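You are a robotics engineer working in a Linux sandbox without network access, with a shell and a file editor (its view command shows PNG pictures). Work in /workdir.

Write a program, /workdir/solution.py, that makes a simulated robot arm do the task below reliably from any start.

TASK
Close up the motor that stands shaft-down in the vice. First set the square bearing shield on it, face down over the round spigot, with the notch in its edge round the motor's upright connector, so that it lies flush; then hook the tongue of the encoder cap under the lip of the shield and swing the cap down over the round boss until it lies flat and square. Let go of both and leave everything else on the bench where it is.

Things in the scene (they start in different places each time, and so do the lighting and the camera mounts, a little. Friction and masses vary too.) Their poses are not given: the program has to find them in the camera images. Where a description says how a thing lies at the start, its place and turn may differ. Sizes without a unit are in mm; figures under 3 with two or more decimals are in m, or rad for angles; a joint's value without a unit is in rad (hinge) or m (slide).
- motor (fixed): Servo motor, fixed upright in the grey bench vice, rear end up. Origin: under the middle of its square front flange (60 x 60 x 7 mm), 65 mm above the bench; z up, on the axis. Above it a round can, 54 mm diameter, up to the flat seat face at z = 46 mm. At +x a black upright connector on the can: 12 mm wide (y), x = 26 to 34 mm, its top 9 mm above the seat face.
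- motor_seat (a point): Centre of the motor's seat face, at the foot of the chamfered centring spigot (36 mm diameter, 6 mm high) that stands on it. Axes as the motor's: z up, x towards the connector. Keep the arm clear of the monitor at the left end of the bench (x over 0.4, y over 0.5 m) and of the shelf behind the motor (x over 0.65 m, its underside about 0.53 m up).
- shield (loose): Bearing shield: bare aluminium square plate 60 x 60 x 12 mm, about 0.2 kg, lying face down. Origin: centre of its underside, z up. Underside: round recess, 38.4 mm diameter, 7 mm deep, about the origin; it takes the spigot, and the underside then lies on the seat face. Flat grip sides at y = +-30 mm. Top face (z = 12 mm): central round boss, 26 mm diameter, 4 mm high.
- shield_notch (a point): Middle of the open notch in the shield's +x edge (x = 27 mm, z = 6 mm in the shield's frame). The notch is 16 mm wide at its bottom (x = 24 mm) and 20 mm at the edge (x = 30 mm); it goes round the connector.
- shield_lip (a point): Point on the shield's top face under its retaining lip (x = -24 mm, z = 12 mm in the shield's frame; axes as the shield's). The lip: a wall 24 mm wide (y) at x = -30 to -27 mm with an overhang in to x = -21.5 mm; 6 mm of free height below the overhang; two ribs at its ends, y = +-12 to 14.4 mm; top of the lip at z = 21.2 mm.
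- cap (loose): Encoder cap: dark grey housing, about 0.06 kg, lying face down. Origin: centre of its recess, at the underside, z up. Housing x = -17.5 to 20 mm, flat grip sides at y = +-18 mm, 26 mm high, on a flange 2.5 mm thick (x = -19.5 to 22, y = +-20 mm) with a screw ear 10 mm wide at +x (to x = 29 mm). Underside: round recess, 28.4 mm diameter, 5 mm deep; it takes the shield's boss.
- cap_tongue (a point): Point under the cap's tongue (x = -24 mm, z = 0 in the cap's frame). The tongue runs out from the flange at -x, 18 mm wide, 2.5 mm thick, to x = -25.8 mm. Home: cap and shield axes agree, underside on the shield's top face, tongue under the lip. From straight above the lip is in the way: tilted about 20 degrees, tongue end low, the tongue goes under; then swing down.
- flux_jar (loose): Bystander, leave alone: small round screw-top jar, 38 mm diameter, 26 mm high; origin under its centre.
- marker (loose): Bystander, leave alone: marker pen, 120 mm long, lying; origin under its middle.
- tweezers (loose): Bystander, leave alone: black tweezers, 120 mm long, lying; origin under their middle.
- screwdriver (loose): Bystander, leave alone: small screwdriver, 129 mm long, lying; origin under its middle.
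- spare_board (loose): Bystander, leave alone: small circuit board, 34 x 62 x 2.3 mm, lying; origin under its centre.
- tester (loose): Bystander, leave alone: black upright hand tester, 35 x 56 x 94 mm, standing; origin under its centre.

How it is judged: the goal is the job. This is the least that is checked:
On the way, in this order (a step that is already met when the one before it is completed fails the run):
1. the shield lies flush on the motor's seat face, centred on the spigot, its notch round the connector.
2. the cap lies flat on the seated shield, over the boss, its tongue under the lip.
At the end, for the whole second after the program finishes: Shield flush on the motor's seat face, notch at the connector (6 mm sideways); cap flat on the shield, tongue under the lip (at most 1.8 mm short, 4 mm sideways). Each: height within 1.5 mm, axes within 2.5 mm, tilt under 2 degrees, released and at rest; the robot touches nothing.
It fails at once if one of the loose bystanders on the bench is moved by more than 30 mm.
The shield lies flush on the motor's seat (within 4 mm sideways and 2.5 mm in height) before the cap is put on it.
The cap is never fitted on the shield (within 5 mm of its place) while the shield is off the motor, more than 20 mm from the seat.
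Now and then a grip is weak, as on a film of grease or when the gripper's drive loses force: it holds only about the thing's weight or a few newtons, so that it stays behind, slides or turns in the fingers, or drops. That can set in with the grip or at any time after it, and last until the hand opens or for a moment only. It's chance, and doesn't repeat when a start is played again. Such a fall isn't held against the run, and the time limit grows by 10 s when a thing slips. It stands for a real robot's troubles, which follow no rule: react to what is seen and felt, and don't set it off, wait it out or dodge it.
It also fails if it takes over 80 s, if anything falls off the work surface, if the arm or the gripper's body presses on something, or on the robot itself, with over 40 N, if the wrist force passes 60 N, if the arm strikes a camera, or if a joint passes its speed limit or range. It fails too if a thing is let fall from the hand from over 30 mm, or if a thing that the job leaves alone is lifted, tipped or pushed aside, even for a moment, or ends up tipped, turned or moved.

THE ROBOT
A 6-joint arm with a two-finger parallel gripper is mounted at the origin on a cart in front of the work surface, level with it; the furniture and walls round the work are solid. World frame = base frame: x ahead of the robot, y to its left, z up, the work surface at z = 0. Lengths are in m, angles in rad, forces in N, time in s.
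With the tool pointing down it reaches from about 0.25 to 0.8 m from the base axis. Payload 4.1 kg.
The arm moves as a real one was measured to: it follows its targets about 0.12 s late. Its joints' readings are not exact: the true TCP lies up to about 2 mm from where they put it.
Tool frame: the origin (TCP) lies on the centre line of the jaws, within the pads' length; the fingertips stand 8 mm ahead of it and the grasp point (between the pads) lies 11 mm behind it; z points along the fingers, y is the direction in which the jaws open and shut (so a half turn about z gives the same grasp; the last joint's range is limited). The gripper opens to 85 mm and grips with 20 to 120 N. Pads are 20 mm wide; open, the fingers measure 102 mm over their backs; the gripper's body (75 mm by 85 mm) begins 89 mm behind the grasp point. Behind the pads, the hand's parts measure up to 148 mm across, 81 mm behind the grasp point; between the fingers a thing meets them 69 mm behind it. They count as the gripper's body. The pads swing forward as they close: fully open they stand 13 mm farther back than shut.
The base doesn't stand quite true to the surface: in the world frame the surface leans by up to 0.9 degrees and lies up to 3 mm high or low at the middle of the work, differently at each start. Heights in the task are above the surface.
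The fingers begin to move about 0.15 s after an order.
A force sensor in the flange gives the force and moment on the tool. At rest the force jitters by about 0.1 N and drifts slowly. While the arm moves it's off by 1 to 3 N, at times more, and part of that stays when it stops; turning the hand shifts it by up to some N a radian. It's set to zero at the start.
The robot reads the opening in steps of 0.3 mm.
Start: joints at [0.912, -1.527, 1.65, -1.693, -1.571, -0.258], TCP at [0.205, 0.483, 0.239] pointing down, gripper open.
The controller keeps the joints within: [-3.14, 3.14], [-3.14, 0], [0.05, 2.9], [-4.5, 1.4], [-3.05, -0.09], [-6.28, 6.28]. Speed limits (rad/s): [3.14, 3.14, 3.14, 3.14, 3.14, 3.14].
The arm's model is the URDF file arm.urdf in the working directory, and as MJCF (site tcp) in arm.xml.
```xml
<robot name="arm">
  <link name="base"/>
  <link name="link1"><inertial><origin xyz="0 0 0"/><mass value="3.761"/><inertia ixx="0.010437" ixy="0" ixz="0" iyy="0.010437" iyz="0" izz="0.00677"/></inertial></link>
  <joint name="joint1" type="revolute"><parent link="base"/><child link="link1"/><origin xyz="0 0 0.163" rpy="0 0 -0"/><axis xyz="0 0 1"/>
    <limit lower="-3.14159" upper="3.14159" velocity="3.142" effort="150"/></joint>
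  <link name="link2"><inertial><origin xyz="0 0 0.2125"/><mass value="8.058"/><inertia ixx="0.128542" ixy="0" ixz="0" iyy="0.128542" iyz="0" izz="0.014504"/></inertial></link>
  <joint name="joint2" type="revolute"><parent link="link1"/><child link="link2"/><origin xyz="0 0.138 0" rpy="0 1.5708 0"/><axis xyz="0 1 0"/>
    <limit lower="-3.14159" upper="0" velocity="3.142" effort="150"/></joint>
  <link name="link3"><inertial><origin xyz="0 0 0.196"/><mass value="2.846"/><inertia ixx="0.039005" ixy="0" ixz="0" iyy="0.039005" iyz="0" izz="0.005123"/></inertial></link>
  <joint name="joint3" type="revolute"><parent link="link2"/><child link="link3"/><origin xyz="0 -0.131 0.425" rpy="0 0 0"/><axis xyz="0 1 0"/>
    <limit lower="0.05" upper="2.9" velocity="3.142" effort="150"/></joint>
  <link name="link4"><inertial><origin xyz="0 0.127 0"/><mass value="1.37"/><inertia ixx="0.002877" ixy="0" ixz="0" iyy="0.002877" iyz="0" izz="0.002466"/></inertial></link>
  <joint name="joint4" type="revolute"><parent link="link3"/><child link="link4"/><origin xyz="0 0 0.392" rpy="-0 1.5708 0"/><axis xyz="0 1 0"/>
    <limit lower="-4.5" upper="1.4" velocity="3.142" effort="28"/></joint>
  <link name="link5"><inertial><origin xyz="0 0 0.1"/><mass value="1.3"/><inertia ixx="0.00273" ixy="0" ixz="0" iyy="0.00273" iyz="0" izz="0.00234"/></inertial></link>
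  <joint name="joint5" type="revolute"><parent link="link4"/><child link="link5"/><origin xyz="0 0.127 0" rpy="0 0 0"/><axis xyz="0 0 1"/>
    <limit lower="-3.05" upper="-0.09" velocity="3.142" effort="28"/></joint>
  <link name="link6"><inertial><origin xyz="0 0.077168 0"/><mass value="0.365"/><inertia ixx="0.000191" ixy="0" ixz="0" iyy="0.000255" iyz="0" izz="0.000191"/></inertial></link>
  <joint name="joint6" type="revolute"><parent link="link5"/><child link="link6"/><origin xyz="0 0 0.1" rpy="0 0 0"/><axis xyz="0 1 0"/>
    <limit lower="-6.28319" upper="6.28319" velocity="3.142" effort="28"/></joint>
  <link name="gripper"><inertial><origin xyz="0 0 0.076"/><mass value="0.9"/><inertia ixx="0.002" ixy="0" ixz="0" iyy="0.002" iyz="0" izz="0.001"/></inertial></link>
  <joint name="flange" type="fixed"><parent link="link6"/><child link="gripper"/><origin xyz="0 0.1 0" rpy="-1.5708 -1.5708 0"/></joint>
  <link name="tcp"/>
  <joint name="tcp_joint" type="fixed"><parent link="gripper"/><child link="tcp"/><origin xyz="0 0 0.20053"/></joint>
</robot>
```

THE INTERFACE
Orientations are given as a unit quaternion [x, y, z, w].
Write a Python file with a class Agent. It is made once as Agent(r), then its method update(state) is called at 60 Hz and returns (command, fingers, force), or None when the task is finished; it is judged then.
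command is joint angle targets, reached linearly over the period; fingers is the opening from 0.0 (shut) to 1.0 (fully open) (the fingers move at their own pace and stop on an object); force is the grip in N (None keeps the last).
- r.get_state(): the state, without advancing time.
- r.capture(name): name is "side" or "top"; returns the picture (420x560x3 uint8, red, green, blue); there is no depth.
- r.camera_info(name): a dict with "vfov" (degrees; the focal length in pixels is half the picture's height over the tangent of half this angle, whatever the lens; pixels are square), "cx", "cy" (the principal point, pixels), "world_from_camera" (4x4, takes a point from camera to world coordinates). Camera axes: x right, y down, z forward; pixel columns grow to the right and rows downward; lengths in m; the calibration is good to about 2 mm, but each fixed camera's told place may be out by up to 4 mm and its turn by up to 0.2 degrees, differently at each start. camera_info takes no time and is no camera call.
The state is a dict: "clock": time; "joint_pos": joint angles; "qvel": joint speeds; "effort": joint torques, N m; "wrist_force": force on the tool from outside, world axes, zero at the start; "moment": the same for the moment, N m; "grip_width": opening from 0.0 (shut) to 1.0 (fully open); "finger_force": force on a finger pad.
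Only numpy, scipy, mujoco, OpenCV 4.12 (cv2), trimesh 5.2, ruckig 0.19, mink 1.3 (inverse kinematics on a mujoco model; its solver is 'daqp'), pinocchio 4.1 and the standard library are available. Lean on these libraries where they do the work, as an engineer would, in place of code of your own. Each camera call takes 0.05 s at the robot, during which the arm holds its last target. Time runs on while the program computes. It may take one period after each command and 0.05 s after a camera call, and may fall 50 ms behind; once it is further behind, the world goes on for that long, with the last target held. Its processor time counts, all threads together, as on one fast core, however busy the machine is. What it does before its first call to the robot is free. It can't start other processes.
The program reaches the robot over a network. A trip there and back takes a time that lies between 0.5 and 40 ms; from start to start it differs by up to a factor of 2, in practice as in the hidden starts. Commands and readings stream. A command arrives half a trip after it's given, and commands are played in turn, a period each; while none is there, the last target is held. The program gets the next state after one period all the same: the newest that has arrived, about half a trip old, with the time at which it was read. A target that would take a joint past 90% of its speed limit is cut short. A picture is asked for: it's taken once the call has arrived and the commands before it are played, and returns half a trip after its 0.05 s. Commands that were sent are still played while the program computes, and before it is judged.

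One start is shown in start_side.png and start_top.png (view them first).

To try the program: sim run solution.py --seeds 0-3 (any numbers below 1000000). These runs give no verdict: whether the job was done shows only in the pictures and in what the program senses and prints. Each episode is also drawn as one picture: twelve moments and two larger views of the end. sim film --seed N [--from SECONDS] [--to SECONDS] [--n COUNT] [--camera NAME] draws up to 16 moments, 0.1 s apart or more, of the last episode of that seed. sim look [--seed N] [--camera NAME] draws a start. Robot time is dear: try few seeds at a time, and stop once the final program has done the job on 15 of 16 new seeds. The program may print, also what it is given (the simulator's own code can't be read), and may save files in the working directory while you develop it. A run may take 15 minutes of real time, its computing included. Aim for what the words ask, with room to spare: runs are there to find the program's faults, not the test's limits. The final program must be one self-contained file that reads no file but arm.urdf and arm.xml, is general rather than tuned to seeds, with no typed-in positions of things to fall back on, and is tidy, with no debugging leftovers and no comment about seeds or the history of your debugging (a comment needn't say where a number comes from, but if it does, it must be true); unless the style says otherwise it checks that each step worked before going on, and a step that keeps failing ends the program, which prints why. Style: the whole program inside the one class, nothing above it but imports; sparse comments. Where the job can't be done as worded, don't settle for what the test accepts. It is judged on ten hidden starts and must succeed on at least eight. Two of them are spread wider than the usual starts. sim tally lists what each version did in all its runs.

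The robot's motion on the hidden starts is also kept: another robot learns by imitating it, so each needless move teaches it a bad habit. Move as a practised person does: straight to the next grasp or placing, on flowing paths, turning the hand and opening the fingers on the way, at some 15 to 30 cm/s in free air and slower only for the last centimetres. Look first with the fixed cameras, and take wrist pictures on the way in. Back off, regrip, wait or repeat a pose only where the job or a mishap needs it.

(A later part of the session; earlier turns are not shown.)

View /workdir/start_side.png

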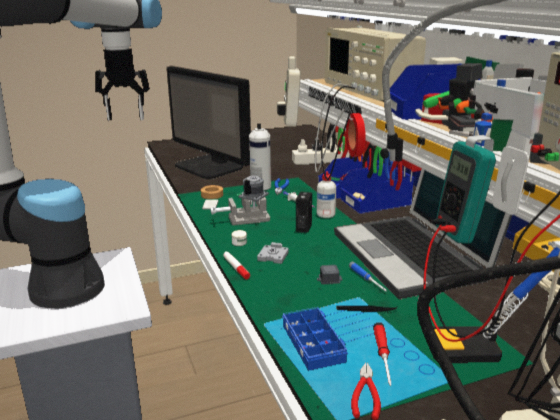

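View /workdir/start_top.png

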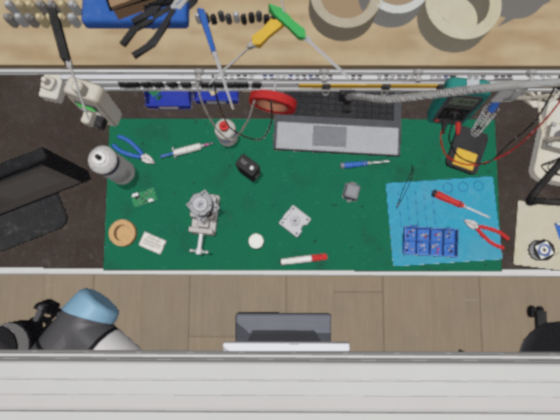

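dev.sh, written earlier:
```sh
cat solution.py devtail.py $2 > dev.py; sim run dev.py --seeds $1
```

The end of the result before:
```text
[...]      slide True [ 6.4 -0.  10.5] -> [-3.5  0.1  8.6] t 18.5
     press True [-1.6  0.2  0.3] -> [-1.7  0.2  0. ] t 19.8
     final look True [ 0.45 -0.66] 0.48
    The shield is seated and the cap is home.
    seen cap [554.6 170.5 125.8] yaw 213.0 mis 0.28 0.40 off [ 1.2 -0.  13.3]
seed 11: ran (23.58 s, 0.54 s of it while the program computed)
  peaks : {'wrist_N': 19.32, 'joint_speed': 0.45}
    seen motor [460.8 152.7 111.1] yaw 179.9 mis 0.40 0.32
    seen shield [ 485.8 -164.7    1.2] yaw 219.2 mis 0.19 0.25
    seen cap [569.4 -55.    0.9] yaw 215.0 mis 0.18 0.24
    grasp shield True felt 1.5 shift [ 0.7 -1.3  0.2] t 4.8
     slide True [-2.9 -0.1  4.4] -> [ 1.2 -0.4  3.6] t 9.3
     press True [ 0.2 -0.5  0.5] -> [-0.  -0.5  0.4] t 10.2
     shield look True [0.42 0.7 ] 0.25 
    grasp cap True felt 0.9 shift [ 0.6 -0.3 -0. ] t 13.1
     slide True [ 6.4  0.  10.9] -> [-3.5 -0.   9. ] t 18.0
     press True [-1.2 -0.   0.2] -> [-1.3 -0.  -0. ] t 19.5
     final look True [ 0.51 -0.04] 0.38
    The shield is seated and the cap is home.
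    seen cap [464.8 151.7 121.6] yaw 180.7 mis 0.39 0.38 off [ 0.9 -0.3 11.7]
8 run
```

```bash
cd /workdir; cat > inj.py <<'E'
    n1 = n2 = 0
    def fit_shield(s, shield):
        s.n1 += 1
        if s.n1 > 1: return (yield from super().fit_shield(shield))
        yield from s.fetch(shield, lambda: s.pose(s.place(s.motor), s.motor['yaw'] + .15) @ s.pose([-0.005, 0.004, 0.006]))
        yield from s.release(); return False
    def slide_under_lip(s, home):
        s.n2 += 1
        if s.n2 > 1: return (yield from super().slide_under_lip(home))
        while s.part_in(home, s.goal)[0] > 0.0025:
            s.comply(home, np.array([-.008, 0, -.004]), 0.006); yield
        return True
E
cat inj.py extra.py > inj2.py; sh dev.sh 12-13 inj2.py | grep -v "printed:" | sed 's/(forces smoothed.*limit)//'; sim tally | tail -8
for i in $(seq 100 129); do sim look --seed $i --camera top; done | awk '{print $2}' > looks.txt
python - <<'E'
import cv2,numpy as np
ims=[cv2.resize(cv2.imread(f.strip())[130:290,140:420],None,fx=1.35,fy=1.35,interpolation=cv2.INTER_CUBIC) for f in open('looks.txt')]
cv2.imwrite('f.png',np.vstack([np.hstack(ims[i:i+5]) for i in range(0,30,5)]))
E
```

View /workdir/f.png

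```text
seed 12: ran (30.07 s, 0.55 s of it while the program computed)
  peaks : {'wrist_N': 20.66, 'joint_speed': 0.42}
    seen motor [539.9 285.7 110.7] yaw 184.8 mis 0.29 0.42
    seen shield [ 445.9 -182.2    0.7] yaw 165.9 mis 0.12 0.16
    seen cap [ 504.7 -106.3    0.6] yaw 196.7 mis 0.13 0.21
    grasp shield True felt 3.8 shift [-1.2 -3.5  0.7] t 4.7
    The shield may not be in place; looking again.
    seen cap [ 503.4 -109.8    1.6] yaw 197.1 mis 0.12 0.15
    seen shield [547.6 281.9 110.9] yaw 191.9 mis 0.24 0.48 off [ 7.1 -1.   1.4]
    grasp shield True felt 2.4 shift [ 1.6 -1.8  1.3] t 13.1
     slide True [-3.  0.  6.] -> [-0.4  0.1  5.4] t 15.6
     press True [-1.4  0.   2.6] -> [-1.7 -0.   2.2] t 16.7
     shield look True [ 0.15 -0.06] 0.16 
    grasp cap True felt 0.0 shift [ 0. -0. -0.] t 20.2
     press True [ 4.5 -0.1 -0.3] -> [ 4.3 -0.1 -0.5] t 25.7
     final look True [-1.21 -0.16] 0.44
    The shield is seated and the cap is home.
    seen cap [539.  280.5 123.6] yaw 183.3 mis 0.18 0.47 off [-3.6 -0.8 13.1]
seed 13: ran (28.76 s, 0.58 s of it while the program computed)
  peaks : {'wrist_N': 16.37, 'joint_speed': 0.41}
    seen motor [535.5 203.8 111.2] yaw 183.5 mis 0.27 0.38
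    seen shield [ 520.8 -180.5   -0.8] yaw 171.7 mis 0.12 0.17
    seen cap [564.1 -25.2  -0.1] yaw 203.5 mis 0.11 0.16
    grasp shield True felt 1.5 shift [-0.4 -1.4  0.3] t 4.9
    The shield may not be in place; looking again.
    seen cap [563.7 -26.6  -0.1] yaw 203.5 mis 0.11 0.16
    seen shield [542.3 199.4 111.9] yaw 190.3 mis 0.22 0.45 off [ 7.6 -2.3  0. ]
    grasp shield True felt 1.0 shift [ 0.7 -0.7  0.5] t 13.0
     slide True [-2.9  0.   4.3] -> [-0.5  0.2  3.7] t 15.7
     press True [-1.7  0.1  1. ] -> [-1.7  0.1  0.8] t 16.5
     shield look True [ 0.06 -0.13] 0.16 
    grasp cap True felt -0.5 shift [-0.6  0.1  0.1] t 19.5
     press True [ 4.5 -0.  -0.4] -> [ 4.2 -0.  -0.5] t 24.4
     final look True [-0.59 -0.31] 0.43
    The shield is seated and the cap is home.
    seen cap [532.3 200.1 125.8] yaw 184.2 mis 0.22 0.41 off [-2.7 -0.8 13.2]
seed 12 drawn, picture: /workdir/pics/film_35_12.png
seed 13 drawn, picture: /workdir/pics/film_35_13.png
2 run
version 2, exp1.py: 2 runs, on seeds 0-1; peak wrist force 46 N, highest fall 0 mm, largest shift of a thing to be left alone 0 mm
version 3, dev.py: 2 runs, on seeds 1-2; peak wrist force 19 N, highest fall 0 mm, largest shift of a thing to be left alone 0 mm
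version 4, dev.py: 4 runs, on seeds 0-3; peak wrist force 58 N, highest fall 0 mm, largest shift of a thing to be left alone 0 mm
version 5, dev.py: 1 runs, on seeds 2; peak wrist force 33 N, highest fall 0 mm, largest shift of a thing to be left alone 0 mm
version 6, dev.py: 4 runs, on seeds 0-3; peak wrist force 21 N, highest fall 0 mm, largest shift of a thing to be left alone 0 mm
version 7, dev.py: 8 runs, on seeds 4-11; peak wrist force 19 N, highest fall 0 mm, largest shift of a thing to be left alone 0 mm
version 8, dev.py: 2 runs, on seeds 12-13; peak wrist force 21 N, highest fall 2 mm, largest shift of a thing to be left alone 0 mm
The program as it stands hasn't run.
```

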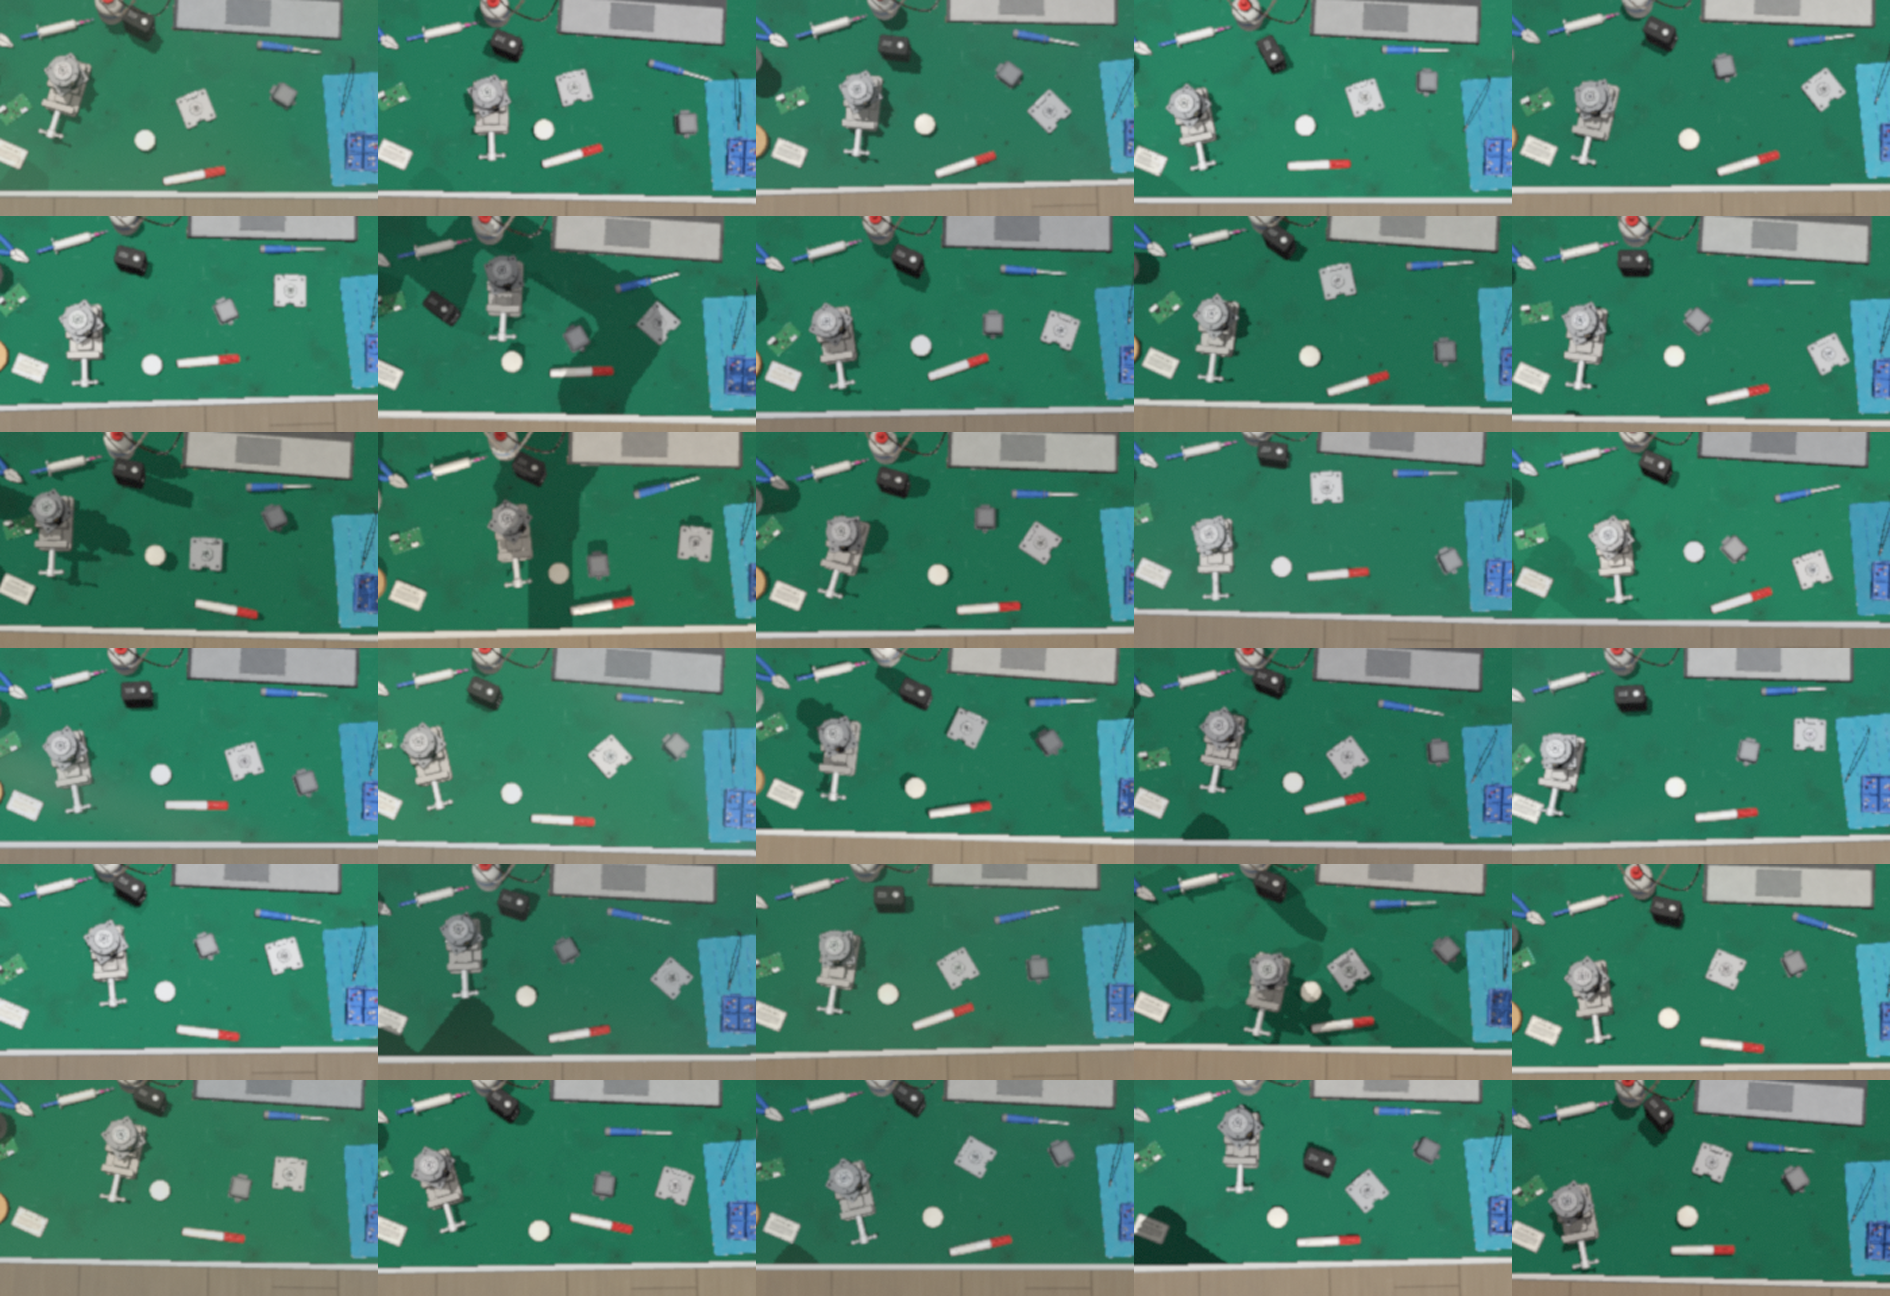

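```bash
cd /workdir; for s in 106 111 123 128; do sh dev.sh $s-$s extra.py | grep -v "drawn\|printed:" | sed 's/(forces smoothed.*limit)//'; done
```

```text
seed 106: ran (2.01 s, 0.53 s of it while the program computed)
  peaks : {'wrist_N': 0.02, 'joint_speed': 0.0}
    seen motor [578.7 116.5 110.6] yaw 199.4 mis 0.35 0.40
    Stopped: the shield is not to be seen, or is not the right way up
1 run
seed 111: ran (16.95 s, 0.95 s of it while the program computed)
  peaks : {'wrist_N': 17.57, 'joint_speed': 0.4}
    seen motor [529.8 143.6 112. ] yaw 235.4 mis 0.40 0.41
    seen shield [ 487.1 -201.7    2.3] yaw 171.8 mis 0.16 0.19
    seen cap [451.7 -16.8   1.4] yaw 184.8 mis 0.18 0.24
    grasp shield True felt 0.9 shift [-0.2 -0.8  0.2] t 5.0
     slide True [-2.9 -0.2  3.6] -> [ 1.8 -0.3  2.8] t 9.9
     press True [ 0.6 -0.4  0.1] -> [ 0.4 -0.3  0.1] t 10.9
     shield look False [ 0.66 -0.07] 0.44 
    The shield may not be in place; looking again.
    seen cap [451.5 -17.7   1.8] yaw 184.3 mis 0.10 0.24
    Stopped: the shield is not to be seen, or is not the right way up
1 run
seed 123: ran (34.91 s, 1.11 s of it while the program computed)
  peaks : {'wrist_N': 31.59, 'joint_speed': 0.63}
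    seen motor [471.3 121.4 111.7] yaw 169.7 mis 0.47 0.29
    seen shield [482.4 -29.1  -0.1] yaw 216.4 mis 0.26 0.26
    seen cap [ 525.4 -216.2   -1.3] yaw 222.6 mis 0.16 0.21
    grasp shield True felt -0.6 shift [-0.2  0.5 -0. ] t 4.4
     slide True [-2.9  0.   6. ] -> [-1.   2.   5.2] t 8.1
     press True [-2.4  2.3  7.7] -> [-2.4  2.4  8.2] t 9.9
    The shield may not be in place; looking again.
    seen cap [ 525.3 -215.6   -1.6] yaw 222.9 mis 0.17 0.21
    seen shield [477.5 122.  117.7] yaw 171.8 mis 0.25 0.43 off [6.7 2.3 4.9]
    grasp shield True felt 5.2 shift [-4.5 -4.2  0.6] t 14.1
     slide True [-2.9  0.  10.5] -> [-0.7 -0.1  9.7] t 16.2
     press True [-1.7 -0.1  6.9] -> [-2.  -0.1  6.8] t 17.0
    The shield may not be in place; looking again.
    seen cap [ 520.1 -219.4    0.1] yaw 222.9 mis 0.17 0.21
    seen shield [467.6 116.3 119.4] yaw 172.0 mis 0.25 0.41 off [1.3 0.5 6. ]
    grasp shield True felt 0.6 shift [-0.3 -0.4  0.1] t 21.2
     slide True [-2.9  0.   9.2] -> [-0.3 -0.2  8.7] t 23.4
     press True [-1.2 -0.2  5.9] -> [-1.5 -0.2  5.9] t 24.2
    The shield may not be in place; looking again.
    seen cap [ 519.9 -219.5    0.2] yaw 222.8 mis 0.17 0.23
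    seen shield [467.8 115.9 119.2] yaw 169.1 mis 0.29 0.41 off [1.9 0.3 5.8]
    grasp shield True felt 0.6 shift [-0.3 -0.3  0.1] t 28.4
     slide True [-2.9  0.  11.1] -> [-0.8 -0.1 10.2] t 30.4
     press True [-2.1 -0.1  7.4] -> [-2.3 -0.1  7.5] t 31.4
    The shield may not be in place; looking again.
    seen cap [ 519.6 -219.8    0.3] yaw 222.8 mis 0.17 0.22
    seen shield [467.4 115.3 119.3] yaw 169.3 mis 0.29 0.41 off [ 1.6 -0.1  5.9]
    Stopped: the shield is not in place after 4 tries
1 run
seed 128: ran (24.79 s, 0.76 s of it while the program computed)
  peaks : {'wrist_N': 20.35, 'joint_speed': 0.31}
    seen motor [579.  164.9 109.9] yaw 223.1 mis 0.31 0.42
    seen shield [460.4 -69.7  -1. ] yaw 218.8 mis 0.15 0.19
    seen cap [ 536.7 -186.6   -1. ] yaw 240.0 mis 0.18 0.22
    grasp shield True felt 1.0 shift [ 0.4 -0.9  0.1] t 4.6
     slide True [-2.9  0.1  4.5] -> [2.  0.5 3.7] t 9.1
     press True [0.9 0.4 0.5] -> [0.6 0.4 0.5] t 9.9
     shield look True [0.08 0.26] 0.20 
    grasp cap True felt 0.9 shift [ 1.3  0.8 -0.4] t 13.4
     slide True [ 6.4  0.  11.4] -> [-3.5  0.1  9.4] t 18.6
     press True [-1.5  0.2  0.8] -> [-1.7  0.2  0.8] t 19.9
     final look False [-0.25 -1.37] 0.52
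    The cap may not be in place; looking again.
    seen cap [580.8 164.6 123.4] yaw 223.4 mis 0.27 0.47 off [ 0.   0.1 13.4]
    The shield is seated and the cap is home.
    seen cap [580.6 164.8 123.3] yaw 224.9 mis 0.27 0.48 off [-0.2  0.3 13.3]
1 run
```

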